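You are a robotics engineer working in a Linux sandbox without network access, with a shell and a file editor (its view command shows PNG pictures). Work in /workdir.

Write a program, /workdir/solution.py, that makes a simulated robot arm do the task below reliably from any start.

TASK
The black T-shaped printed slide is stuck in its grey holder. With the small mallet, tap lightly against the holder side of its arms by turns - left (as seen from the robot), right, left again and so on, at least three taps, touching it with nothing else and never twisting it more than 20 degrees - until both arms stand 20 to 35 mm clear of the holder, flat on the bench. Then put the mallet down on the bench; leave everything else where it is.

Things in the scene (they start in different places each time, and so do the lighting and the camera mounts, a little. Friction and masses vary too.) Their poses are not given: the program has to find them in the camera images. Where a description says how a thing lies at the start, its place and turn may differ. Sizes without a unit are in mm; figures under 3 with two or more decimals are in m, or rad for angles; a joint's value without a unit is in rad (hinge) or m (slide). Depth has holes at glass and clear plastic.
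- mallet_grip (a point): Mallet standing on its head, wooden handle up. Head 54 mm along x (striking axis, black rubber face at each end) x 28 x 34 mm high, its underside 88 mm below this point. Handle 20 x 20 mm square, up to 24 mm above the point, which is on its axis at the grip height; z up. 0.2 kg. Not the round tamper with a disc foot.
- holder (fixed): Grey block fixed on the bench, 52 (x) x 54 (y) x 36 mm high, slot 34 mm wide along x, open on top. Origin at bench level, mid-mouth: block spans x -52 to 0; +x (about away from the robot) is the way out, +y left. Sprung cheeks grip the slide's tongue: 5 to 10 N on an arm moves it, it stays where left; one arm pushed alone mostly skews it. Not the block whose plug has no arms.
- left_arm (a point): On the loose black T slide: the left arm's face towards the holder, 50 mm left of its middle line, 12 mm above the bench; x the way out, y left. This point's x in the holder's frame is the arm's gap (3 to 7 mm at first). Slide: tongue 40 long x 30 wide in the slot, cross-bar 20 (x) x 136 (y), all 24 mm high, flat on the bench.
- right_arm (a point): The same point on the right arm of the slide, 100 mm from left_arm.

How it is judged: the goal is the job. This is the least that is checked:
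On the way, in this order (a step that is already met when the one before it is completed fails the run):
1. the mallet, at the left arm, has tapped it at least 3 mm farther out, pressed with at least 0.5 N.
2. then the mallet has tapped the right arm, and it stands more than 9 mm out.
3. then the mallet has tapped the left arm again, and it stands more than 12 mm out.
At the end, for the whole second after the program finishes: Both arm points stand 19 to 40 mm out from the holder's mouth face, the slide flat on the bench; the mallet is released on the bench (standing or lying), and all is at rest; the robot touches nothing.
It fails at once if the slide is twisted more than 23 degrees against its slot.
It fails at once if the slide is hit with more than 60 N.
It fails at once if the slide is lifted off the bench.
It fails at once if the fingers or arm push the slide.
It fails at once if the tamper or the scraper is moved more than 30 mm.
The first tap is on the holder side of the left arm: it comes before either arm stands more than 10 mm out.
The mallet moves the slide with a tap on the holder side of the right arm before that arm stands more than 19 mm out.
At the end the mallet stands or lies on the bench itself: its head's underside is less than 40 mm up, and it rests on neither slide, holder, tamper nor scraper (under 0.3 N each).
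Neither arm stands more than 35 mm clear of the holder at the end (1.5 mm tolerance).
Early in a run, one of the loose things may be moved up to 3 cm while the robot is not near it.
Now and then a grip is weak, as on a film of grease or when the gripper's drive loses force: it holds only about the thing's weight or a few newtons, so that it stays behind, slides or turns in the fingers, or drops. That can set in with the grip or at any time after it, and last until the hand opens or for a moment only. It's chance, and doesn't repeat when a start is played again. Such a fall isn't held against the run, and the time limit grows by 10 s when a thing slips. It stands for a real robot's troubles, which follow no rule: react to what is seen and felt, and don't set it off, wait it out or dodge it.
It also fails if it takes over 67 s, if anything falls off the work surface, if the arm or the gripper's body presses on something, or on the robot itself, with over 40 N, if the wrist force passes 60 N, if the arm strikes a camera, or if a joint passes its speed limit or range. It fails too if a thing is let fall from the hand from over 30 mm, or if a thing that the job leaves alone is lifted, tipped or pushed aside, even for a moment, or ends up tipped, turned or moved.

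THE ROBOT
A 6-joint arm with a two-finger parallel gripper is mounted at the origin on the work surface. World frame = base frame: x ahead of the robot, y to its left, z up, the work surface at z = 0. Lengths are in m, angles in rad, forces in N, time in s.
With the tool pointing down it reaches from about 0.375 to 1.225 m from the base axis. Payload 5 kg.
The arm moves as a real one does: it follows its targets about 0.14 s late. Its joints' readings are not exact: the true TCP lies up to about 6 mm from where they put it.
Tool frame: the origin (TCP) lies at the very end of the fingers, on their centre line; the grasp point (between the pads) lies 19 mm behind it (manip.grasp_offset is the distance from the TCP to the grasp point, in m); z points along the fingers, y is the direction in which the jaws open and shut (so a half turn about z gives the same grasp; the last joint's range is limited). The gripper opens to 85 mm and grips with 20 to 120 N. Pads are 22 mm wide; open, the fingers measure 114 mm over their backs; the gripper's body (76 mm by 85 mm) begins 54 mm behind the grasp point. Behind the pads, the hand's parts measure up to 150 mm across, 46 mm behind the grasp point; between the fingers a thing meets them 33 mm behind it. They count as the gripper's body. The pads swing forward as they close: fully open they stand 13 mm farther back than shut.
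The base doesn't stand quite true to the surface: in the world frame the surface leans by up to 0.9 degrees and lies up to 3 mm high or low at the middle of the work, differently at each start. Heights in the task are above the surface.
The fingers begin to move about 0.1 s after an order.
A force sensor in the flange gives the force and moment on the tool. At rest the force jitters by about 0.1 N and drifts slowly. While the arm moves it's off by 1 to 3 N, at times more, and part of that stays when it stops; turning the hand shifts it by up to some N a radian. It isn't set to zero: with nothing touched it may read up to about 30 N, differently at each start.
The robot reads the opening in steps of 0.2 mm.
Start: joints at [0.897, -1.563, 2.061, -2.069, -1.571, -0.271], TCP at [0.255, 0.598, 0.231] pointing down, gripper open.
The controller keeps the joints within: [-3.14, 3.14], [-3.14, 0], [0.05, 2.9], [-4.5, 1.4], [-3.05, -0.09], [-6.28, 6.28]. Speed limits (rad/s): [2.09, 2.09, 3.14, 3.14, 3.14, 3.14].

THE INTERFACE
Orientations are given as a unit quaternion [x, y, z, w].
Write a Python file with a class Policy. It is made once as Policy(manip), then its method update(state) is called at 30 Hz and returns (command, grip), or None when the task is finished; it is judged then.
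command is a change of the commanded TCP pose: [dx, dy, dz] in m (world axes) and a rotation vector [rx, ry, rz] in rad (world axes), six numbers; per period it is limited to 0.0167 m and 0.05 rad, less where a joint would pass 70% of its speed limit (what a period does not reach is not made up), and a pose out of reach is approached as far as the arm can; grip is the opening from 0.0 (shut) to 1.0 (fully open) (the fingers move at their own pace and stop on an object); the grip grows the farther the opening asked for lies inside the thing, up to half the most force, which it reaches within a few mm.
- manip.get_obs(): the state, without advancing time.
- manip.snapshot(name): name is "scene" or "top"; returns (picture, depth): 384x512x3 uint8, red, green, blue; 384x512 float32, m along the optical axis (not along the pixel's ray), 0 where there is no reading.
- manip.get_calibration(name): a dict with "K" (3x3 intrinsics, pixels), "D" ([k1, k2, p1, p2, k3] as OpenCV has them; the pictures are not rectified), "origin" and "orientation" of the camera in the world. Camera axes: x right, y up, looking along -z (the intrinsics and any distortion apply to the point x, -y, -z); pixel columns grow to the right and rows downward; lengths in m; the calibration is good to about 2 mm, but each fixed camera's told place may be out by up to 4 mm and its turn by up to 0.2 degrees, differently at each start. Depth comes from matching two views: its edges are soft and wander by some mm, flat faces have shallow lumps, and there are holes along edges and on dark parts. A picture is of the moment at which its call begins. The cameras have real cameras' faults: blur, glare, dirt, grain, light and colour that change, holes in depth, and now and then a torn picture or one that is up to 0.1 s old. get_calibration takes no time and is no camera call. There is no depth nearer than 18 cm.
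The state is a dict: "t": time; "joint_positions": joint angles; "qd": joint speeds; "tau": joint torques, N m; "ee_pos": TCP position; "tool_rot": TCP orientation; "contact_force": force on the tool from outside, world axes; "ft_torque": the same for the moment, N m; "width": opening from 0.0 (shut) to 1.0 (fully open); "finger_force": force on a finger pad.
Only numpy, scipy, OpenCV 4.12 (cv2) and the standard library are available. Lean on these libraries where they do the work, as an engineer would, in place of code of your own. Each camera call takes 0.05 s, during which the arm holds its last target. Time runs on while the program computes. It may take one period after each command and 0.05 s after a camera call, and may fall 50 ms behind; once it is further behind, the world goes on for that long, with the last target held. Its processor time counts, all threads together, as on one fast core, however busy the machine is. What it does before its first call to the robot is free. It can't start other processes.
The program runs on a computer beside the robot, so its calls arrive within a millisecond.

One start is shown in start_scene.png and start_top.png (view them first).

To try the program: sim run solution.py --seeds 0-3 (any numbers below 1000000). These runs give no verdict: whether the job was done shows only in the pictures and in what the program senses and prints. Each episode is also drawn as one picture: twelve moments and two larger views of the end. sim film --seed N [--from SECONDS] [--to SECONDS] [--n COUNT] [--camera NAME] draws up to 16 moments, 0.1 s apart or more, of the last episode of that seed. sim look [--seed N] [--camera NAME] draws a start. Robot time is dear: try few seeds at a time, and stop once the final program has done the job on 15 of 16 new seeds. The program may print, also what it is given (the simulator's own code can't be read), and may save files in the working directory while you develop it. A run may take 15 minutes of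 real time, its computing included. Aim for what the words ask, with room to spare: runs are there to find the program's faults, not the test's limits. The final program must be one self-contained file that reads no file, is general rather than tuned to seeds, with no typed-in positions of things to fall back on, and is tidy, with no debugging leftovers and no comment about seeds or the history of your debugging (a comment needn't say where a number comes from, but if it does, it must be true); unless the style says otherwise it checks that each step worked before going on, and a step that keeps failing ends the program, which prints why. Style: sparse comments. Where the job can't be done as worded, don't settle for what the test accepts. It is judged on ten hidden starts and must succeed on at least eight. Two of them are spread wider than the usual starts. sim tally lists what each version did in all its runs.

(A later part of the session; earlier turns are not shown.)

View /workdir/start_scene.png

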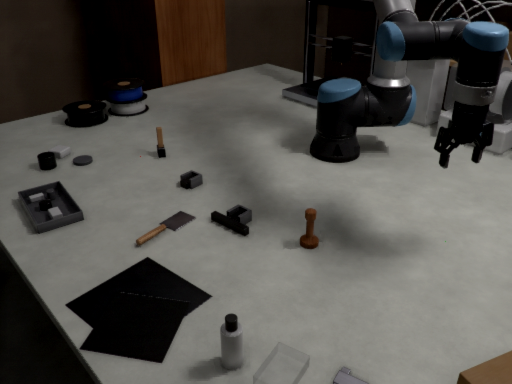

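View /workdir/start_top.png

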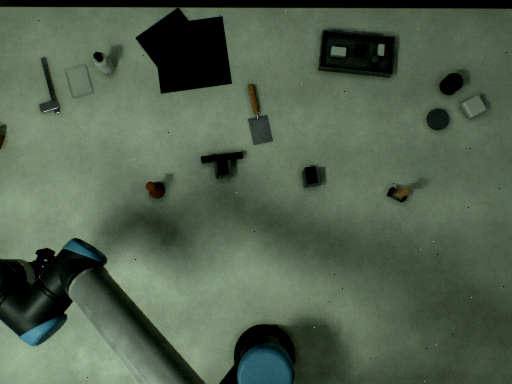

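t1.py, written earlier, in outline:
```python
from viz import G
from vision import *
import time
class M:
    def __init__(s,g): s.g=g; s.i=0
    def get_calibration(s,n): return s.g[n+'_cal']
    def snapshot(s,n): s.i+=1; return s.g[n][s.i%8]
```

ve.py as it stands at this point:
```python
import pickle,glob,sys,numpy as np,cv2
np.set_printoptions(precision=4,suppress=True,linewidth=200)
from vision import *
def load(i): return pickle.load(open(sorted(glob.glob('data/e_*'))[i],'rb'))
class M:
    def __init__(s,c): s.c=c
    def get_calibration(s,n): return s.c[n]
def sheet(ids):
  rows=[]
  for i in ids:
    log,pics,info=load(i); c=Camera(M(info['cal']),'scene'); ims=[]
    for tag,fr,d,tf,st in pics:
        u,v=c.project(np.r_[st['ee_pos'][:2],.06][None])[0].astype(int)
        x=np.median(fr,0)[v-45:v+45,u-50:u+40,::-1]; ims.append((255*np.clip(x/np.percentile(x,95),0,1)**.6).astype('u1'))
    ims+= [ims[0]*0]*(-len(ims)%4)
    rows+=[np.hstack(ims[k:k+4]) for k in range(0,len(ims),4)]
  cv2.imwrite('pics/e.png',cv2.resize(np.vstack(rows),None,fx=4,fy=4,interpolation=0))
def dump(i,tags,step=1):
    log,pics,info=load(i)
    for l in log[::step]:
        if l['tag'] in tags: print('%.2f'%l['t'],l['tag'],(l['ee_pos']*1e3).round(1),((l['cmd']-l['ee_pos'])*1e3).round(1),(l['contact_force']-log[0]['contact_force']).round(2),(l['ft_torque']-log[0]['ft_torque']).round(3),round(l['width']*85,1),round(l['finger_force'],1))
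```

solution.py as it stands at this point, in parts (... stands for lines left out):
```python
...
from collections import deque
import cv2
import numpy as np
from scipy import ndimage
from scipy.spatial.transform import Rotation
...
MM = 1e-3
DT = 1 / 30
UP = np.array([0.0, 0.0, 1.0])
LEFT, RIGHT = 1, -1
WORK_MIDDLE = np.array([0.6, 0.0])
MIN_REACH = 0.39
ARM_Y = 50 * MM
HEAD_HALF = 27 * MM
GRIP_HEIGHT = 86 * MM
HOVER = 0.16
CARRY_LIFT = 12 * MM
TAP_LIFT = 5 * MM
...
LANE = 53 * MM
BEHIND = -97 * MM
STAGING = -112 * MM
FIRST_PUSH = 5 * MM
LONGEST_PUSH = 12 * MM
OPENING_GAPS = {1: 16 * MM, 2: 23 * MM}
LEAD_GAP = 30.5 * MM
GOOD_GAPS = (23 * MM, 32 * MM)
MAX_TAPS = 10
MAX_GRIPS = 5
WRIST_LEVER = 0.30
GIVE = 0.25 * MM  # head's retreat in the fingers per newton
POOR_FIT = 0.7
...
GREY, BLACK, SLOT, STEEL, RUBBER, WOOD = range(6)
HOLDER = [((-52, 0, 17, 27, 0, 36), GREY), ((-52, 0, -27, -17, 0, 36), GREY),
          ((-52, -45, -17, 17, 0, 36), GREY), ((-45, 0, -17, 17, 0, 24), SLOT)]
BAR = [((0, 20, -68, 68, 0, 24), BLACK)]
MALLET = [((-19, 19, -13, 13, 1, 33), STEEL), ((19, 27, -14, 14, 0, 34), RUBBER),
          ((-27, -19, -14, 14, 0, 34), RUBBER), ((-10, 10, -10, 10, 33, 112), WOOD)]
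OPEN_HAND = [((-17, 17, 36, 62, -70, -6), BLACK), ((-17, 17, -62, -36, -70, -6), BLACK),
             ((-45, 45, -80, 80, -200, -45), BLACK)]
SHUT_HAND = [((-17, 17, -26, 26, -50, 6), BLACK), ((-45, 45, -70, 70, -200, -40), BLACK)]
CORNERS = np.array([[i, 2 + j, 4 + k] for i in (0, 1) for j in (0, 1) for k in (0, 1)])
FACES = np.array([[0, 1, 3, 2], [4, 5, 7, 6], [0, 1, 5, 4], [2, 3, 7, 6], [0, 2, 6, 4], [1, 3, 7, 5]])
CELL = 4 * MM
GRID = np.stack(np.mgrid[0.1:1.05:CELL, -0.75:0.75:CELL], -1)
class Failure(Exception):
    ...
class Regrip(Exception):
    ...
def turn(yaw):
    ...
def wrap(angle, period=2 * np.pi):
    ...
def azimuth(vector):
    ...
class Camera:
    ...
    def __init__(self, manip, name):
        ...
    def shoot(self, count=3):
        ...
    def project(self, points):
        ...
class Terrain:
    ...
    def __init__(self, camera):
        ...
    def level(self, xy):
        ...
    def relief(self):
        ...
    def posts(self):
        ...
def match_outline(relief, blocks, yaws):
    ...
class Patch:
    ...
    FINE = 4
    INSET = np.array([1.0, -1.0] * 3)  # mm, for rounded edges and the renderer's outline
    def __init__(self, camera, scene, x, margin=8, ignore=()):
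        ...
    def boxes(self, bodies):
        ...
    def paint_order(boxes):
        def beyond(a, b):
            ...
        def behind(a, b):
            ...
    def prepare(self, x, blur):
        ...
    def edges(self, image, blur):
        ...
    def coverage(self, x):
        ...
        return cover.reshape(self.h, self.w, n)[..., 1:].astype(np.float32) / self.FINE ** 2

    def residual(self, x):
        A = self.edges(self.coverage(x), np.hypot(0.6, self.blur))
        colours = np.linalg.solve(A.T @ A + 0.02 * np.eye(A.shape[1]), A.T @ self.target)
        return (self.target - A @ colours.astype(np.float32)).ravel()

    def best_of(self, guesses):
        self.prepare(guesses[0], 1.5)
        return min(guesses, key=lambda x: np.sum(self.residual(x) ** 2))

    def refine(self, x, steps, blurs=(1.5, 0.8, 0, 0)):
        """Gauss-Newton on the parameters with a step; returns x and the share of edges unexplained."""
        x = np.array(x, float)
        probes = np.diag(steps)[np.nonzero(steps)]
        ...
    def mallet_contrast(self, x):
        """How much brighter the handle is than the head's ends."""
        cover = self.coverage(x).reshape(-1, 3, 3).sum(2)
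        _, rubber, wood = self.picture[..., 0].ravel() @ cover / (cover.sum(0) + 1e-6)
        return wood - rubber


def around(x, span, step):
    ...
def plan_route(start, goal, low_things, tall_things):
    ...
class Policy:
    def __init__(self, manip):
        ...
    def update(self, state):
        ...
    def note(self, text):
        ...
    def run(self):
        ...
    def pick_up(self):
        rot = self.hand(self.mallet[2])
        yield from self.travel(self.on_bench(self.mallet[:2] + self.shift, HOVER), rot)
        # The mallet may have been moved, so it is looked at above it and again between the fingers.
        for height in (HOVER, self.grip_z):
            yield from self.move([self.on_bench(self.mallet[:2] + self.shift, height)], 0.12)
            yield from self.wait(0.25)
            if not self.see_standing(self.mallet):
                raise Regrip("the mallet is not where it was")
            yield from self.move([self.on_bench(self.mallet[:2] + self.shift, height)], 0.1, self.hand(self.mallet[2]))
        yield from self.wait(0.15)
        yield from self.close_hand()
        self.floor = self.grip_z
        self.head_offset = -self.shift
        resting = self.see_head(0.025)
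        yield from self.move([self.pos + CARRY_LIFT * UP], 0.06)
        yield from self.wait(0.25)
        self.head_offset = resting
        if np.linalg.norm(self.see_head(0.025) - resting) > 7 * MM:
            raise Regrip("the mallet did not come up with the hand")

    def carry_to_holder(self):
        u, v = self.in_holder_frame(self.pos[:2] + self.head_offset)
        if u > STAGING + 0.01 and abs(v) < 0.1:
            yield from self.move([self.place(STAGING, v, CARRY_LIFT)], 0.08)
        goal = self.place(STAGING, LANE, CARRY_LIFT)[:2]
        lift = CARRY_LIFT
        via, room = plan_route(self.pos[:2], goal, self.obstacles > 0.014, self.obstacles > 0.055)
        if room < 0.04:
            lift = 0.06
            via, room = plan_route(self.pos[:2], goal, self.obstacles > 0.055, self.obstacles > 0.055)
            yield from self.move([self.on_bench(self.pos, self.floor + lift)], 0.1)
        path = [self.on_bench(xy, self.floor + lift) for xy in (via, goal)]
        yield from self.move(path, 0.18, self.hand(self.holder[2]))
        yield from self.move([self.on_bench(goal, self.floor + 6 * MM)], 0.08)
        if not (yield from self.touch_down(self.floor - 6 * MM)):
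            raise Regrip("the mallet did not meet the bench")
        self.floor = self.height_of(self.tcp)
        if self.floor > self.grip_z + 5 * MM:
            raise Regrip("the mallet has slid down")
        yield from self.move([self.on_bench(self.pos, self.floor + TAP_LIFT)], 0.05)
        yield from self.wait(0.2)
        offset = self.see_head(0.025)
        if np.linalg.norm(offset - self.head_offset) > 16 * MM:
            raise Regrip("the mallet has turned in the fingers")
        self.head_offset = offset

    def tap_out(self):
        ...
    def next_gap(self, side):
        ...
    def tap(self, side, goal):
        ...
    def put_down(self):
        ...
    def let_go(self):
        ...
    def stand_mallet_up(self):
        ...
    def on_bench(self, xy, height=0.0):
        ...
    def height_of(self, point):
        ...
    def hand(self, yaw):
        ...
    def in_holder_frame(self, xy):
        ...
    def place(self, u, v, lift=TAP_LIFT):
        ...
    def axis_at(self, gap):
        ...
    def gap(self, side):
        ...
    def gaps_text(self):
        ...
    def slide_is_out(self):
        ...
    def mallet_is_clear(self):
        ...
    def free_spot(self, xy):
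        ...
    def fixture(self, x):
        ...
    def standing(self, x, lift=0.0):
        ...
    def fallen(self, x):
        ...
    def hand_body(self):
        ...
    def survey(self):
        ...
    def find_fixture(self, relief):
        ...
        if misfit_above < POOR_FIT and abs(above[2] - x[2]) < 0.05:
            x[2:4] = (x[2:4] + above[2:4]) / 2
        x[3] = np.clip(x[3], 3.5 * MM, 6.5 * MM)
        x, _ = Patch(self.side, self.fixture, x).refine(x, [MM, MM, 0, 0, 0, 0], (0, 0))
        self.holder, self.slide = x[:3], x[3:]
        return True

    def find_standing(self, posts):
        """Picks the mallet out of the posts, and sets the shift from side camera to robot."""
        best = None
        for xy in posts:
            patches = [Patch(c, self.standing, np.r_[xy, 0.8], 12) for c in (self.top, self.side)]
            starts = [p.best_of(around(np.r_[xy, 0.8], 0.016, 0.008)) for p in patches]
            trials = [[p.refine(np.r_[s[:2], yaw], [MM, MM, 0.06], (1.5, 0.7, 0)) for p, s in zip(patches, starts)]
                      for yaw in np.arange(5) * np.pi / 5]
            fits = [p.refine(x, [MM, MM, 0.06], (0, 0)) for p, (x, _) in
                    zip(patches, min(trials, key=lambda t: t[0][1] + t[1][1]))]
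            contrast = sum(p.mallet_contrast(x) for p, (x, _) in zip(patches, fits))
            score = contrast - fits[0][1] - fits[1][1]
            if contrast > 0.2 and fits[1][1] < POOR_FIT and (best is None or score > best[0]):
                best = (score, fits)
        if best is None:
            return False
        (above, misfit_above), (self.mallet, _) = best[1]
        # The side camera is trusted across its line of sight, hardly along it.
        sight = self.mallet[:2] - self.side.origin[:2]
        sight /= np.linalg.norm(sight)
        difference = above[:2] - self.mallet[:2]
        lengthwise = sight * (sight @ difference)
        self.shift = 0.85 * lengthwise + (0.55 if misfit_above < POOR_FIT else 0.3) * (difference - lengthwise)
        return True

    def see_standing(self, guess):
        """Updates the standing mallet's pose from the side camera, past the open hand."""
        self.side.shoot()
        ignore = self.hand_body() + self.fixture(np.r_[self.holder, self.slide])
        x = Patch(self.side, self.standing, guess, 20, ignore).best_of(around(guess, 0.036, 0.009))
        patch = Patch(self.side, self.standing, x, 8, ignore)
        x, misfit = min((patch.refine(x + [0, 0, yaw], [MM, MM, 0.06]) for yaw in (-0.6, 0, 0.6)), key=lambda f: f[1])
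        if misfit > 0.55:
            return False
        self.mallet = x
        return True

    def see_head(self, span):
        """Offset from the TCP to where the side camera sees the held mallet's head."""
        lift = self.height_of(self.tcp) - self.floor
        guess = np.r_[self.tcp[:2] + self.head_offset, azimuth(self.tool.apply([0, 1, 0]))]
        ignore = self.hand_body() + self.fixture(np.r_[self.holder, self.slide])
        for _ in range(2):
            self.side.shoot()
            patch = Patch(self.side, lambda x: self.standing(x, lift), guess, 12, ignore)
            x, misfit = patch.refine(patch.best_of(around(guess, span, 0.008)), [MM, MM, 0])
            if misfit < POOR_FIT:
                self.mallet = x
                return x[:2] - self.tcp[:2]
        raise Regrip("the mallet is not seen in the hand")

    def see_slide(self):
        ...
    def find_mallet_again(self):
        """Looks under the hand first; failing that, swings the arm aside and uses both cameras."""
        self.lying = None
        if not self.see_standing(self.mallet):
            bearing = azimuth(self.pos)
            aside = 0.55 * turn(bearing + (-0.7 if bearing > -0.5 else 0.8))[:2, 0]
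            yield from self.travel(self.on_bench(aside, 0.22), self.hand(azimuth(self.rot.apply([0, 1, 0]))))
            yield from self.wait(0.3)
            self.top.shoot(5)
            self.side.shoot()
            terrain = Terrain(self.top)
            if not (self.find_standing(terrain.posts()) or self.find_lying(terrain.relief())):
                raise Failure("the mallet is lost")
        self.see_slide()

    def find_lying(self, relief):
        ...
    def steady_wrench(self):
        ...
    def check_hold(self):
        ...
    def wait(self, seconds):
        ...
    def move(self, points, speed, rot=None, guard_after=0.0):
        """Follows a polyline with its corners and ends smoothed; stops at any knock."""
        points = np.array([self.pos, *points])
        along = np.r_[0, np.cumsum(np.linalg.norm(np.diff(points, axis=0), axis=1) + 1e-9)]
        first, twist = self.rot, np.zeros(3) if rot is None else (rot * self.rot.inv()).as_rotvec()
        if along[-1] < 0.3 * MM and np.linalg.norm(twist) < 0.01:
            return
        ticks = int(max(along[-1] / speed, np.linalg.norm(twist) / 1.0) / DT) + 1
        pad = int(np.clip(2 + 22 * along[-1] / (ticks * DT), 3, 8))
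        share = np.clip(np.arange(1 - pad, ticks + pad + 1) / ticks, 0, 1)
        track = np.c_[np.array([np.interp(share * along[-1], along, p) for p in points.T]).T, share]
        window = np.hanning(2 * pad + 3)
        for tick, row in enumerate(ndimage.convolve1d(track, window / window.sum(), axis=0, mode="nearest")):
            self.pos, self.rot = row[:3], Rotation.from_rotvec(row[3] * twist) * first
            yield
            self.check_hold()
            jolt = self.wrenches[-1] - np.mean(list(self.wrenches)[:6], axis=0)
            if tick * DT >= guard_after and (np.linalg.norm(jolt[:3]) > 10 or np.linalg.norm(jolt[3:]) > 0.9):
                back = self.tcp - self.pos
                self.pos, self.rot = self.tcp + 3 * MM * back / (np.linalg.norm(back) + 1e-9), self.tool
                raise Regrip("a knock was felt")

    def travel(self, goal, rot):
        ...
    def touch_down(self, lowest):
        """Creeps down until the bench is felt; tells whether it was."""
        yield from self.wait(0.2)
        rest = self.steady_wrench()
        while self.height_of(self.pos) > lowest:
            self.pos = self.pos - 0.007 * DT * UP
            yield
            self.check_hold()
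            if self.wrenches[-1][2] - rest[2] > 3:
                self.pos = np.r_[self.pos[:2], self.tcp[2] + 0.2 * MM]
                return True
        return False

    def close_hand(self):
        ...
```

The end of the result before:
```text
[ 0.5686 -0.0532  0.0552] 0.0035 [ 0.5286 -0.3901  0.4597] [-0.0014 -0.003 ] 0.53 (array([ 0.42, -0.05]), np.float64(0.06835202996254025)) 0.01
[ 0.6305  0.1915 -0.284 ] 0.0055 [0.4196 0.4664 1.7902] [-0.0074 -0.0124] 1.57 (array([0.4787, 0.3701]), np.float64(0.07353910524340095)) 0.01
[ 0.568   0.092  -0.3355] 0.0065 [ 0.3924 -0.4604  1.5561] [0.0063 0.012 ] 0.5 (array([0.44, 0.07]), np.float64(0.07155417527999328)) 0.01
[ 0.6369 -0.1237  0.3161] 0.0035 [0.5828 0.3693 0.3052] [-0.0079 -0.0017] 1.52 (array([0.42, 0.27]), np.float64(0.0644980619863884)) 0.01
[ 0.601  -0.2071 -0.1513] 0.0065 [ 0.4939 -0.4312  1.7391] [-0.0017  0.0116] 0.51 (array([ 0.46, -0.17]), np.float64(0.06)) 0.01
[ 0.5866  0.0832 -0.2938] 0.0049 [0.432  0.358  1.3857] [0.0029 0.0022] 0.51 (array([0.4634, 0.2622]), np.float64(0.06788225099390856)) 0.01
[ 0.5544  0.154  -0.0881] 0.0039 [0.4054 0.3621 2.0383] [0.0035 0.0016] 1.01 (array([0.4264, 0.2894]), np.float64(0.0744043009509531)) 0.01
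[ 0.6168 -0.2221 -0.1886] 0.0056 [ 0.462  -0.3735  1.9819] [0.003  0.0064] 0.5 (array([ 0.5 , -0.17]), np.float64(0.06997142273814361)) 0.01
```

```bash
cd /workdir; cat > t4.py <<'E'
from t1 import G,M
import solution as S,numpy as np,time
oc=S.Patch.mallet_contrast
def c(s,x):
    r=oc(s,x); print('   ',s.camera.name,x,round(r,2),round(float(np.sum(s.residual(x)**2)),2)); return r
S.Patch.mallet_contrast=c
mo=S.match_outline
def m2(*a):
    r=mo(*a); print('outline',r); return r
S.match_outline=m2
for g in G:
    m=M(g); m.grasp_offset=.0187
    p=S.Policy(m); p.survey(); print()
E
OMP_NUM_THREADS=1 python3 t4.py
```

```text
outline (np.float32(0.8183233), array([ 0.564 , -0.058 ,  0.1396]))
    top [ 0.5271 -0.3937  0.3557] 0.73 0.25
    scene [ 0.5286 -0.3901  0.4597] 0.53 0.09
    top [0.4895 0.3808 2.3876] -0.13 0.8
    scene [0.5065 0.4019 2.3108] -0.07 0.56

outline (np.float32(0.8800143), array([ 0.628 ,  0.182 , -0.2793]))
    top [ 0.4889 -0.3696  3.1087] -0.03 0.76
    scene [ 0.4986 -0.3374  2.5747] -0.08 0.34
    top [0.4171 0.4392 1.1894] -0.12 0.87
    scene [0.4201 0.4664 1.803 ] 0.27 0.21
outline (np.float32(0.87726045), array([ 0.628 ,  0.182 , -0.2793]))
    top [ 0.4929 -0.3692  3.0688] 0.06 0.74
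    scene [ 0.4985 -0.3375  2.5687] -0.08 0.33
    top [0.4179 0.4399 1.6583] -0.09 0.84
    scene [0.4202 0.4665 1.8081] 0.27 0.21
outline (np.float32(0.87018573), array([ 0.628 ,  0.182 , -0.2793]))
    top [ 0.4927 -0.3697  3.1204] 0.06 0.74
    scene [ 0.4993 -0.3355  2.5501] -0.08 0.34
    top [0.4184 0.4408 1.2038] -0.06 0.87
    scene [0.4196 0.4664 1.7902] 0.27 0.22

outline (np.float32(0.8253019), array([ 0.584 ,  0.094 , -0.4189]))
    top [0.4672 0.3574 2.5203] -0.01 0.59
    scene [0.4601 0.3567 2.2064] -0.05 0.56
    top [ 0.3983 -0.4453  1.2802] 0.37 0.73
    scene [ 0.3924 -0.4604  1.5561] 0.55 0.12

outline (np.float32(0.7827052), array([ 0.624 , -0.126 ,  0.4189]))
    top [0.5542 0.3654 0.7895] -0.37 0.72
    scene [0.5828 0.3694 0.3036] 0.45 0.18
    top [ 0.5176 -0.3688  0.3674] -0.01 0.65
    scene [ 0.5371 -0.3497 -0.4549] -0.16 0.33
outline (np.float32(0.7938634), array([ 0.624 , -0.126 ,  0.4189]))
    top [0.554  0.3651 0.809 ] -0.37 0.7
    scene [0.5828 0.3693 0.3059] 0.45 0.18
    top [ 0.5183 -0.3684  0.5976] -0.01 0.63
    scene [ 0.5338 -0.3524 -0.7432] -0.14 0.35
outline (np.float32(0.79510915), array([ 0.624 , -0.126 ,  0.2793]))
    top [0.5716 0.3692 0.2653] 0.64 0.16
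    scene [0.5828 0.3693 0.3052] 0.45 0.18
    top [ 0.5205 -0.3684  1.0424] -0.03 0.63
    scene [ 0.5349 -0.352   2.513 ] -0.17 0.33

outline (np.float32(0.7700677), array([ 0.6   , -0.206 , -0.1396]))
    top [ 0.488  -0.4153  1.863 ] 0.22 0.42
    scene [ 0.4939 -0.4312  1.7391] 0.51 0.11
    top [0.4472 0.3543 2.6014] -0.07 0.81
    scene [0.4596 0.3676 2.2507] -0.12 0.56

outline (np.float32(0.80170214), array([ 0.584 ,  0.082 , -0.4189]))
    top [ 0.4807 -0.3797  0.9776] 0.02 0.63
    scene [ 0.4917 -0.3682  1.417 ] -0.02 0.42
    top [0.4355 0.3605 1.3841] 0.58 0.32
    scene [0.432  0.358  1.3857] 0.49 0.14

outline (np.float32(0.8286181), array([0.552, 0.154, 0.   ]))
    top [ 0.497  -0.3294  1.7983] -0.02 0.75
    scene [ 0.5036 -0.3138  2.5455] -0.17 0.3
    top [0.4108 0.3461 1.5705] -0.44 0.8
    scene [0.405 0.362 2.033] 0.35 0.16
outline (np.float32(0.8261851), array([0.548, 0.154, 0.   ]))
    top [ 0.4933 -0.3303 -0.333 ] 0.01 0.77
    scene [ 0.5043 -0.3172 -0.2952] -0.15 0.3
    top [0.4106 0.3625 1.5814] 0.39 0.76
    scene [0.4054 0.3621 2.0383] 0.35 0.17

outline (np.float32(0.8930866), array([ 0.624 , -0.222 , -0.1396]))
    top [0.5131 0.3678 2.3167] -0.2 0.8
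    scene [0.5294 0.3845 2.2307] -0.1 0.59
    top [ 0.4652 -0.3658  1.9731] 0.08 0.56
    scene [ 0.462  -0.3735  1.9819] 0.61 0.3
```

```bash
cd /workdir; python3 - <<'E'
s=open('solution.py').read()
a=s.index('    def find_standing'); b=s.index('    def see_head')
s=s[:a]+'''    def fit_standing(self, camera, guess, span, yaws, ignore=()):
        """Pose of the standing mallet near a guess and the fit's merit, or None."""
        wide = Patch(camera, self.standing, guess, 8 + span / 0.003, ignore)
        fits = []
        for yaw in yaws:
            x = wide.best_of(around(guess + [0, 0, yaw], span, 0.008), wide.mallet_contrast)
            patch = Patch(camera, self.standing, x, 8, ignore)
            x, misfit = patch.refine(x, [MM, MM, 0.06], (1.5, 0.8, 0, 0, 0))
            contrast = patch.mallet_contrast(x)
            if misfit < POOR_FIT and contrast > 0.1:
                fits.append((x, 0.5 * contrast - misfit))
        return max(fits, key=lambda fit: fit[1], default=None)

    def find_standing(self, posts):
        """Picks the mallet out of the posts, and sets the shift from side camera to robot."""
        found = []
        for xy in posts:
            fit = self.fit_standing(self.side, np.r_[xy, 0], 0.016, np.arange(5) * np.pi / 5)
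            if fit:
                above = self.fit_standing(self.top, np.r_[xy, fit[0][2]], 0.008, (-0.2, 0.2))
                found.append((fit[1] + (above[1] if above else -0.7), fit[0], above[0][:2] if above else xy))
        if not found:
            return False
        _, self.mallet, above = max(found, key=lambda f: f[0])
        # The side camera is trusted across its line of sight, hardly along it.
        sight = self.mallet[:2] - self.side.origin[:2]
        sight /= np.linalg.norm(sight)
        difference = above - self.mallet[:2]
        lengthwise = sight * (sight @ difference)
        self.shift = 0.85 * lengthwise + 0.55 * (difference - lengthwise)
        return True

    def see_standing(self):
        """Updates the standing mallet's pose from the side camera, past the open hand."""
        self.side.shoot()
        ignore = self.hand_body() + self.fixture(np.r_[self.holder, self.slide])
        fit = self.fit_standing(self.side, self.mallet, 0, (0,), ignore)
        if not fit or fit[1] < -0.15 or np.linalg.norm(fit[0][:2] - self.mallet[:2]) > 4 * MM:
            other = self.fit_standing(self.side, self.mallet, 0.032, (-0.6, 0, 0.6), ignore)
            fit = max(filter(None, (fit, other)), key=lambda f: f[1], default=None)
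        if not fit or fit[1] < -0.35:
            return False
        self.mallet = fit[0]
        return True

'''+s[b:]
s=s.replace("self.see_standing(self.mallet)","self.see_standing()")
s=s.replace('''    def best_of(self, guesses):
        self.prepare(guesses[0], 1.5)
        return min(guesses, key=lambda x: np.sum(self.residual(x) ** 2))''','''    def best_of(self, guesses, bonus=lambda x: 0):
        self.prepare(guesses[0], 1.5)
        return min(guesses, key=lambda x: np.sum(self.residual(x) ** 2) - 0.5 * bonus(x))''')
s=s.replace("around(guess, span, 0.008)), [MM, MM, 0])","around(guess, span, 0.008), patch.mallet_contrast), [MM, MM, 0])")
s=s.replace('''cover = self.coverage(x).reshape(-1, 3, 3).sum(2)''','''cover = self.coverage(x).reshape(-1, 3, 3).sum(2) * self.weight.reshape(-1, 1)''')
open('solution.py','w').write(s)
s=open('devtail.py').read()
a=s.index("    def see_standing"); b=s.index("    def see_head")
s=s[:a]+'''    def fit_standing(s,*a):
        r=super().fit_standing(*a); s.fits.append(a[0].name[0]+('%.2f'%r[1] if r else '-')); return r
    def see_standing(s):
        g=s.mallet; r=super().see_standing(); s.keep('stand'); s.fits.append('S(%.1f)'%(1e3*np.linalg.norm((s.mallet-g)[:2]))); return r
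'''+s[b:]
open('devtail.py','w').write(s)
E
cat > t4.py <<'E'
from t1 import G,M
import solution as S,numpy as np,time
oc=S.Policy.fit_standing
def c(s,*a):
    r=oc(s,*a); print('   ',a[0].name,a[1],r); return r
S.Policy.fit_standing=c
for g in G:
    m=M(g); m.grasp_offset=.0187
    t=time.process_time();p=S.Policy(m); p.survey(); print(p.shift,time.process_time()-t)
E
OMP_NUM_THREADS=1 python3 t4.py
```

```text
    scene [ 0.5232 -0.392   0.    ] (array([ 0.5287, -0.3899,  0.4546]), np.float32(0.17109329))
    top [ 0.5232 -0.392   0.4546] (array([ 0.527 , -0.3938,  0.3544]), np.float32(0.11768156))
    scene [0.4919 0.3847 0.    ] None
[-0.0015 -0.0033] 0.807603852
    scene [ 0.4908 -0.3663  0.    ] None
    scene [0.4159 0.4557 0.    ] (array([0.4197, 0.4663, 1.8037]), np.float32(-0.090019315))
    top [0.4159 0.4557 1.8037] (array([0.419 , 0.4583, 1.7835]), np.float32(-0.3204018))
[-0.0016 -0.0053] 0.7719889870000001
    scene [0.4671 0.3528 0.    ] None
    scene [ 0.4085 -0.4518  0.    ] (array([ 0.3924, -0.4597,  1.5308]), np.float32(0.16842979))
    top [ 0.4085 -0.4518  1.5308] (array([ 0.4093, -0.4472,  1.6124]), np.float32(0.21190546))
[0.0123 0.0119] 0.7866361829999999
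    scene [0.5706 0.3651 0.    ] (array([0.5836, 0.37  , 0.3042]), np.float32(0.05045362))
    top [0.5706 0.3651 0.3042] (array([0.5717, 0.3694, 0.2713]), np.float32(0.18407194))
    scene [ 0.5179 -0.3664  0.    ] None
[-0.0085 -0.0022] 0.8169391749999999
    scene [ 0.4941 -0.4304  0.    ] (array([ 0.4946, -0.4301,  1.7466]), np.float32(0.15114352))
    top [ 0.4941 -0.4304  1.7466] (array([ 0.4911, -0.4244,  1.8396]), np.float32(0.08048196))
    scene [0.4453 0.364  0.    ] None
[-0.0014  0.004 ] 0.7781700200000001
    scene [ 0.48   -0.3835  0.    ] None
    scene [0.4369 0.366  0.    ] (array([0.432 , 0.358 , 1.3907]), np.float32(0.10935682))
    top [0.4369 0.366  1.3907] (array([0.4371, 0.3615, 1.432 ]), np.float32(0.13217434))
[0.0042 0.0031] 0.7940308549999999
    scene [ 0.4893 -0.3261  0.    ] None
    scene [0.3993 0.3586 0.    ] (array([0.4054, 0.3623, 2.0308]), np.float32(0.0157758))
    top [0.3993 0.3586 2.0308] (array([0.4028, 0.3624, 1.9846]), np.float32(-0.043034524))
[-0.0019 -0.0003] 0.7925842850000002
    scene [0.5214 0.3719 0.    ] None
    scene [ 0.4671 -0.372   0.    ] (array([ 0.4611, -0.3747,  1.9293]), np.float32(0.178686))
    top [ 0.4671 -0.372   1.9293] (array([ 0.469 , -0.3733,  2.0581]), np.float32(-0.029060334))
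[0.0052 0.0021] 0.7882640540000008
```

```bash
cd /workdir; cat solution.py devtail.py > dev.py; sim run dev.py --seeds 0-3
```

```text
seed 0: stopped at 15.97 s: the force at the wrist passed 60 N (15.97 s, 0.97 s of it while the program computed)
  peaks (forces smoothed over 0.04 s; joint_speed as a share of its limit): {'wrist_N': 62.03, 'joint_speed': 0.31}
  printed:
    holder [ 0.568   0.0919 -0.3356] 0.0065 mallet [ 0.3923 -0.4603  1.5403] shift [0.0122 0.0124]
     15.8 s  gripping anew: a knock was felt
seed 1: stopped at 13.11 s: the force at the wrist passed 60 N (13.11 s, 1.23 s of it while the program computed)
  peaks (forces smoothed over 0.04 s; joint_speed as a share of its limit): {'wrist_N': 60.53, 'joint_speed': 0.4}
  printed:
    holder [ 0.6366 -0.124   0.3175] 0.0036 mallet [0.5829 0.3694 0.3002] shift [-0.0079 -0.0016]
     12.8 s  gripping anew: a knock was felt
seed 2: stopped at 11.40 s: the force at the wrist passed 60 N (11.4 s, 1.17 s of it while the program computed)
  peaks (forces smoothed over 0.04 s; joint_speed as a share of its limit): {'wrist_N': 60.01, 'joint_speed': 0.35}
  printed:
    holder [ 0.6305  0.1912 -0.2847] 0.0053 mallet [0.42   0.4664 1.8056] shift [-0.0018 -0.0054]
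     10.9 s  gripping anew: a knock was felt
seed 3: stopped at 14.14 s: the force at the wrist passed 60 N (14.14 s, 1.12 s of it while the program computed)
  peaks (forces smoothed over 0.04 s; joint_speed as a share of its limit): {'wrist_N': 60.97, 'joint_speed': 0.29}
  printed:
    holder [ 0.5689 -0.053   0.0576] 0.0035 mallet [ 0.5287 -0.3897  0.4444] shift [-0.0015 -0.0034]
     14.0 s  gripping anew: a knock was felt
seed 0 drawn, picture: /workdir/pics/film_18_0.png
seed 1 drawn, picture: /workdir/pics/film_18_1.png
seed 2 drawn, picture: /workdir/pics/film_18_2.png
seed 3 drawn, picture: /workdir/pics/film_18_3.png
4 run
```

```bash
cd /workdir; python3 - <<'E'
s=open('solution.py').read()
s=s.replace('''                back = self.tcp - self.pos
                self.pos, self.rot = self.tcp + 3 * MM * back / (np.linalg.norm(back) + 1e-9), self.tool
''','''                self.pos, self.rot = self.tcp + 2 * MM * jolt[:3] / np.linalg.norm(jolt[:3]), self.tool
''')
s=s.replace('''                self.pos = np.r_[self.pos[:2], self.tcp[2] + 0.2 * MM]
                return True
''','''                self.floor = self.height_of(self.tcp)
                self.pos = self.on_bench(self.pos, self.floor + 0.7 * MM)
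                yield from self.wait(0.15)
                return True
''')
s=s.replace('''        self.floor = self.height_of(self.tcp)
        if self.floor > self.grip_z''','''        if self.floor > self.grip_z''')
s=s.replace("self.floor + TAP_LIFT)], 0.05)","self.floor + TAP_LIFT)], 0.05, guard_after=1)")
open('solution.py','w').write(s)
E
cat solution.py devtail.py > dev.py; sim run dev.py --seeds 0-1
```

```text
seed 0: ran (47.92 s, 1.32 s of it while the program computed)
  peaks (forces smoothed over 0.04 s; joint_speed as a share of its limit): {'wrist_N': 13.46, 'joint_speed': 0.31}
  printed:
    holder [ 0.568   0.0919 -0.3356] 0.0065 mallet [ 0.3923 -0.4603  1.5403] shift [0.0122 0.0124]
      8.8 s  gripping anew: the grip has given way
     26.0 s  left tap, 5.4 N: arms at 10.9 and 10.6 mm
     30.8 s  right tap, 4.4 N: arms at 13.3 and 13.7 mm
     34.0 s  left tap, 4.7 N: arms at 23.0 and 19.3 mm
     39.0 s  right tap, 4.0 N: arms at 21.4 and 29.3 mm
     42.7 s  left tap, 3.5 N: arms at 26.2 and 27.2 mm
     46.3 s  done: arms at 25.6 and 27.4 mm
    fits s- s0.17 t0.21 s0.12 s0.13 S(17.1) s0.09 S(0.3) H0.21(2.3) s0.11 S(2.9) L0.27 s0.12 S(0.4) s0.02 S(0.4) H0.17(0.4) H0.19(0.6) H0.38(11.7) [tap->12.6 e-2.0 f-2.3] H0.29(1.4) L0.32 [tap->16.5 e-2.0 f-2.3] H0.29(0.4) L0.34 [tap->23.3 e-2.0 f-2.3] H0.29(0.5) L0.32 [tap->30.8 e-2.0 f-2.3] H0.29(1.5) L0.37 [tap->27.0 e-2.0 f-2.3] H0.28(0.4) L0.32 s-0.05 S(1.0) L0.30
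    data/e_1799221491861.pkl
seed 1: ran (44.88 s, 1.35 s of it while the program computed)
  peaks (forces smoothed over 0.04 s; joint_speed as a share of its limit): {'wrist_N': 9.74, 'joint_speed': 0.4}
  printed:
    holder [ 0.6368 -0.1238  0.3166] 0.0035 mallet [0.5836 0.37   0.3077] shift [-0.0085 -0.0021]
      7.2 s  gripping anew: the grip has given way
     23.3 s  left tap, 4.7 N: arms at 8.8 and 7.5 mm
     28.0 s  right tap, 4.5 N: arms at 15.2 and 15.0 mm
     31.1 s  left tap, 3.9 N: arms at 24.1 and 17.0 mm
     36.1 s  right tap, 3.6 N: arms at 20.3 and 29.9 mm
     39.7 s  left tap, 1.4 N: arms at 27.3 and 26.3 mm
     43.4 s  done: arms at 27.3 and 26.2 mm
    fits s0.05 t0.18 s- s0.02 S(0.7) s- s-0.07 S(24.8) H0.32(2.3) s-0.13 S(1.8) L0.33 s-0.13 S(0.1) s-0.04 S(0.3) H0.29(1.2) H0.30(0.4) H0.17(5.9) [tap->9.5 e0.1 f0.1] H0.17(2.1) L0.39 [tap->16.4 e0.1 f0.1] H0.17(0.6) L0.40 [tap->23.5 e0.1 f0.1] H0.17(2.1) L0.40 [tap->29.2 e0.1 f0.1] H0.19(0.2) L0.38 [tap->26.8 e0.1 f0.1] H0.16(0.1) L0.39 s0.13 S(0.8) L0.35
    data/e_1799221492949.pkl
seed 0 drawn, picture: /workdir/pics/film_20_0.png
seed 1 drawn, picture: /workdir/pics/film_20_1.png
2 run
```

```bash
cd /workdir; cat >> ve.py <<'E'
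def span(i,a,b,step=1):
    log,pics,info=load(i)
    for l in log[::step]:
        if a<=l['t']<=b: print('%.2f'%l['t'],l['tag'],(l['ee_pos']*1e3).round(1),((l['cmd']-l['ee_pos'])*1e3).round(1),(l['contact_force']-log[0]['contact_force']).round(2),(l['ft_torque']-log[0]['ft_torque']).round(3),round(l['width']*85,1),round(l['finger_force'],1))
def times(i):
    log=load(i)[0]; last=None
    for l in log:
        if l['tag']!=last: print('%.1f %s;'%(l['t'],l['tag']),end=' '); last=l['tag']
E
python3 -c "
from ve import *
span(-2,7.6,9.8,2);print(); span(-1,6,7.9,2); times(-1)"
```

View /workdir/pics/film_20_0.png

```text
7.78 pick_up/wait [ 407.6 -464.7   62.6] [-0. -0. -0.] [ 6.65 -6.11 -0.02] [-0.294 -0.105 -0.037] 84.9 0.0
7.85 pick_up/close_hand [ 407.6 -464.7   62.6] [-0. -0. -0.] [ 6.53 -6.22  0.13] [-0.295 -0.102 -0.013] 84.9 0.0
7.92 pick_up/close_hand [ 407.6 -464.7   62.6] [-0. -0. -0.] [ 6.55 -5.92  0.22] [-0.299 -0.13  -0.027] 84.9 0.0
7.98 pick_up/close_hand [ 407.6 -464.7   62.6] [-0. -0. -0.] [ 6.75 -6.23 -0.02] [-0.307 -0.118 -0.02 ] 81.6 0.0
8.05 pick_up/close_hand [ 407.6 -464.7   62.6] [-0. -0. -0.] [ 6.71 -5.96  0.08] [-0.293 -0.109 -0.034] 72.9 0.0
8.12 pick_up/close_hand [ 407.6 -464.7   62.6] [-0. -0. -0.] [ 6.55 -6.09  0.25] [-0.291 -0.104 -0.022] 63.7 0.0
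8.18 pick_up/close_hand [ 407.6 -464.7   62.6] [-0. -0. -0.] [ 6.7  -6.28  0.26] [-0.286 -0.111 -0.036] 53.8 0.0
8.25 pick_up/close_hand [ 407.6 -464.7   62.6] [-0. -0. -0.] [ 6.65 -6.23  0.45] [-0.294 -0.103 -0.031] 43.6 0.0
8.32 pick_up/close_hand [ 407.6 -464.7   62.6] [-0. -0. -0.] [ 6.69 -5.97  0.27] [-0.297 -0.126 -0.022] 33.3 0.0
8.38 pick_up/close_hand [ 407.6 -464.8   62.7] [-0.   0.1 -0.1] [ 6.07 -8.15  2.72] [-0.93  -0.013 -0.005] 22.9 1.1
8.45 pick_up/close_hand/wait [ 407.6 -464.7   62.6] [ 0. -0.  0.] [ 6.31 -5.73 -1.62] [-0.253 -0.081 -0.018] 19.3 59.8
8.52 pick_up/close_hand/wait [ 407.6 -464.6   62.5] [ 0.1 -0.1  0.1] [ 6.39 -6.17 -1.86] [-0.307 -0.111 -0.023] 19.3 59.8
8.58 pick_up/close_hand/wait [ 407.5 -464.6   62.5] [ 0.1 -0.1  0.1] [ 6.45 -4.68  1.83] [ 0.27  -0.128 -0.028] 19.1 62.1
8.80 let_go/wait [ 407.6 -464.6   62.5] [0. 0. 0.] [ 6.58 -6.27 -1.6 ] [-0.315 -0.111 -0.028] 19.6 24.0
8.87 let_go/wait [ 407.6 -464.6   62.5] [ 0.  0. -0.] [ 6.45 -6.23 -1.77] [-0.33  -0.111 -0.036] 19.6 23.9
8.93 let_go/wait [ 407.5 -464.5   62.5] [ 0. -0.  0.] [ 6.33 -6.45 -1.34] [-0.415 -0.127 -0.021] 19.6 23.9
9.00 let_go/touch_down/wait [ 407.5 -464.5   62.5] [ 0.  -0.1  0.1] [ 6.49 -6.46 -1.03] [-0.404 -0.125 -0.022] 19.6 23.9
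9.07 let_go/touch_down/wait [ 407.5 -464.5   62.5] [ 0.  -0.1  0. ] [ 6.54 -6.52 -1.03] [-0.404 -0.139 -0.035] 19.6 23.9
9.13 let_go/touch_down/wait [ 407.5 -464.5   62.5] [ 0.  -0.1  0.1] [ 6.49 -6.39 -0.85] [-0.409 -0.139 -0.029] 19.6 23.9
9.20 let_go/touch_down [ 407.5 -464.5   62.5] [ 0.  -0.  -0.2] [ 6.53 -6.46 -0.94] [-0.395 -0.135 -0.024] 19.6 23.9
9.27 let_go/touch_down [ 407.5 -464.5   62.4] [ 0.  -0.1 -0.6] [ 6.68 -6.24 -0.28] [-0.326 -0.128 -0.026] 19.6 24.0
9.33 let_go/touch_down/wait [ 407.6 -464.6   62.3] [-0.  -0.   0.8] [ 6.24 -4.83  2.55] [ 0.086 -0.036 -0.028] 19.6 23.9
9.40 let_go/touch_down/wait [ 407.6 -464.5   62.4] [ 0.  -0.1  0.7] [ 6.55 -6.27 -1.83] [-0.304 -0.106 -0.023] 19.6 23.4
9.47 let_go/wait [ 407.5 -464.4   62.7] [ 0.1 -0.1  0.4] [ 6.48 -6.46 -1.83] [-0.307 -0.101 -0.034] 19.6 23.4
9.53 let_go/wait [ 407.5 -464.4   62.9] [ 0.1 -0.1  0.2] [ 6.67 -6.42 -2.15] [-0.311 -0.104 -0.027] 19.6 23.4
9.60 let_go/wait [ 407.6 -464.5   63. ] [ 0.  -0.1  0.1] [ 6.5  -6.43  0.31] [-0.299 -0.102 -0.029] 27.8 0.0
9.67 let_go/wait [ 407.6 -464.6   63.1] [-0. -0.  0.] [ 6.05 -6.49  0.11] [-0.305 -0.082 -0.024] 37.7 0.0
9.73 let_go/wait [ 407.6 -464.6   63.1] [ 0. -0.  0.] [ 6.26 -6.32 -0.01] [-0.305 -0.1   -0.023] 47.6 0.0
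9.80 let_go/wait [ 407.6 -464.6   63.1] [-0. -0. -0.] [ 6.36 -6.3  -0.1 ] [-0.318 -0.1   -0.028] 57.6 0.0

6.06 pick_up/move [592.7 359.3  68.1] [ 4.3 -2.  -0.1] [2.73 2.92 0.18] [-0.043 -0.14   0.032] 84.9 0.0
6.12 pick_up/wait [595.2 358.1  68. ] [ 1.8 -0.9 -0.1] [ 2.32  3.46 -0.32] [-0.054 -0.142  0.037] 84.9 0.0
6.19 pick_up/wait [596.4 357.6  68. ] [ 0.6 -0.3 -0. ] [ 1.86  3.52 -0.34] [-0.036 -0.114  0.013] 84.9 0.0
6.26 pick_up/close_hand [596.8 357.4  68. ] [ 0.2 -0.1 -0. ] [ 1.53  3.7  -0.23] [-0.026 -0.093  0.046] 84.9 0.0
6.33 pick_up/close_hand [596.9 357.3  68. ] [ 0.1 -0.   0. ] [ 1.54  3.57 -0.26] [-0.037 -0.079  0.027] 84.9 0.0
6.39 pick_up/close_hand [597.  357.3  68. ] [ 0.  0. -0.] [ 1.33  3.58 -0.09] [-0.029 -0.078  0.033] 77.4 0.0
6.46 pick_up/close_hand [597.  357.3  68. ] [0. 0. 0.] [ 1.1   3.61 -0.11] [-0.011 -0.071  0.029] 68.2 0.0
6.53 pick_up/close_hand [597.  357.3  68. ] [ 0.  0. -0.] [ 1.52  3.35 -0.27] [-0.021 -0.072  0.036] 58.7 0.0
6.59 pick_up/close_hand [597.  357.3  68. ] [ 0. -0. -0.] [ 1.48  3.58 -0.27] [-0.023 -0.071  0.034] 48.8 0.0
6.66 pick_up/close_hand [597.  357.3  68. ] [-0. -0. -0.] [ 1.28  3.56 -0.3 ] [-0.02  -0.073  0.045] 38.7 0.0
6.72 pick_up/close_hand [597.  357.3  68. ] [ 0.  0. -0.] [1.46 3.44 0.04] [-0.022 -0.073  0.035] 28.1 0.0
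6.79 pick_up/close_hand/wait [597.1 357.3  68.1] [-0.1 -0.  -0.1] [ 4.55  7.17 -1.51] [ 1.124 -0.88   0.024] 19.1 60.1
6.86 pick_up/close_hand/wait [596.9 357.2  67.9] [0.1 0.  0.1] [ 1.93  3.97 -1.75] [ 0.012 -0.14   0.03 ] 19.1 59.8
6.92 pick_up/close_hand/wait [596.9 357.2  67.9] [0.1 0.  0.1] [ 1.88  3.77 -1.62] [-0.005 -0.091  0.026] 19.1 59.8
6.99 pick_up/move [597.  357.3  67.9] [0.  0.  0.1] [ 2.16  3.79 -1.5 ] [ 0.014 -0.179  0.025] 19.1 60.0
7.21 let_go/wait [596.9 357.2  67.9] [-0.  0.  0.] [ 1.79  3.3  -1.21] [-0.037 -0.058  0.031] 19.8 11.8
7.28 let_go/wait [596.9 357.2  67.9] [0. 0. 0.] [ 1.94  3.3  -1.03] [-0.034 -0.087  0.039] 19.8 11.8
7.34 let_go/wait [596.9 357.2  67.9] [0. 0. 0.] [ 1.86  3.69 -0.52] [-0.036 -0.082  0.037] 19.8 11.8
7.41 let_go/touch_down/wait [596.9 357.2  67.9] [0. 0. 0.] [ 1.81  3.32 -0.31] [-0.025 -0.079  0.025] 19.8 11.8
7.47 let_go/touch_down/wait [596.9 357.3  67.9] [0. 0. 0.] [ 1.81  3.51 -0.24] [-0.019 -0.082  0.03 ] 19.8 11.8
7.54 let_go/touch_down/wait [596.9 357.2  67.9] [0. 0. 0.] [ 1.77  3.38 -0.42] [-0.02  -0.074  0.033] 19.8 11.8
7.61 let_go/touch_down [596.9 357.2  67.9] [ 0.   0.  -0.4] [ 1.75  3.56 -0.31] [-0.026 -0.069  0.036] 19.8 11.8
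7.67 let_go/touch_down [596.9 357.3  67.8] [ 0.   0.  -0.9] [1.19 3.21 1.01] [-0.083  0.137  0.026] 19.8 11.8
7.74 let_go/touch_down [596.9 357.2  67.6] [-0.   0.  -1.1] [1.24 3.11 1.39] [-0.081  0.153  0.015] 19.8 11.8
7.81 let_go/touch_down [596.9 357.3  67.2] [-0.   0.  -1.1] [1.34 3.32 1.17] [-0.08   0.143  0.027] 19.8 11.8
7.88 let_go/touch_down [596.9 357.2  66.7] [ 0.   0.  -1.2] [1.41 3.18 1.04] [-0.083  0.143  0.033] 19.8 11.8
0.0 pick_up/travel/move; 2.7 pick_up/travel/wait; 3.0 pick_up/wait; 3.3 pick_up/move; 4.8 pick_up/wait; 5.0 pick_up/move; 6.1 pick_up/wait; 6.2 pick_up/close_hand; 6.8 pick_up/close_hand/wait; 7.0 pick_up/move; 7.2 let_go/wait; 7.4 let_go/touch_down/wait; 7.6 let_go/touch_down; 8.1 let_go/wait; 8.6 let_go/move; 9.6 let_go/wait; 9.9 pick_up/travel/move; 10.3 pick_up/travel/wait; 10.6 pick_up/wait; 10.9 pick_up/move; 12.1 pick_up/wait; 12.4 pick_up/move; 12.8 pick_up/wait; 12.9 pick_up/close_hand; 13.5 pick_up/close_hand/wait; 13.7 pick_up/move; 14.2 pick_up/wait; 14.5 carry_to_holder/move; 18.2 carry_to_holder/touch_down/wait; 18.4 carry_to_holder/touch_down; 19.3 carry_to_holder/touch_down/wait; 19.5 carry_to_holder/move; 19.8 carry_to_holder/wait; 20.0 tap_out/move; 21.0 tap_out/wait; 21.3 tap_out/tap/tap; 22.2 tap_out/move; 23.1 tap_out/wait; 23.3 tap_out/move; 25.1 tap_out/wait; 25.4 tap_out/tap/tap; 26.0 tap_out/move; 27.7 tap_out/wait; 28.0 tap_out/move; 29.0 tap_out/wait; 29.2 tap_out/tap/tap; 29.9 tap_out/move; 30.9 tap_out/wait; 31.1 tap_out/move; 33.0 tap_out/wait; 33.3 tap_out/tap/tap; 34.0 tap_out/move; 35.8 tap_out/wait; 36.1 tap_out/move; 37.1 tap_out/wait; 37.4 tap_out/tap/tap; 38.4 tap_out/move; 39.4 tap_out/wait; 39.7 put_down/move; 40.2 put_down/let_go/wait; 40.5 put_down/let_go/touch_down/wait; 40.6 put_down/let_go/touch_down; 41.5 put_down/let_go/touch_down/wait; 41.6 put_down/let_go/wait; 42.1 put_down/let_go/move; 43.1 put_down/let_go/wait; 43.4 ;
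```

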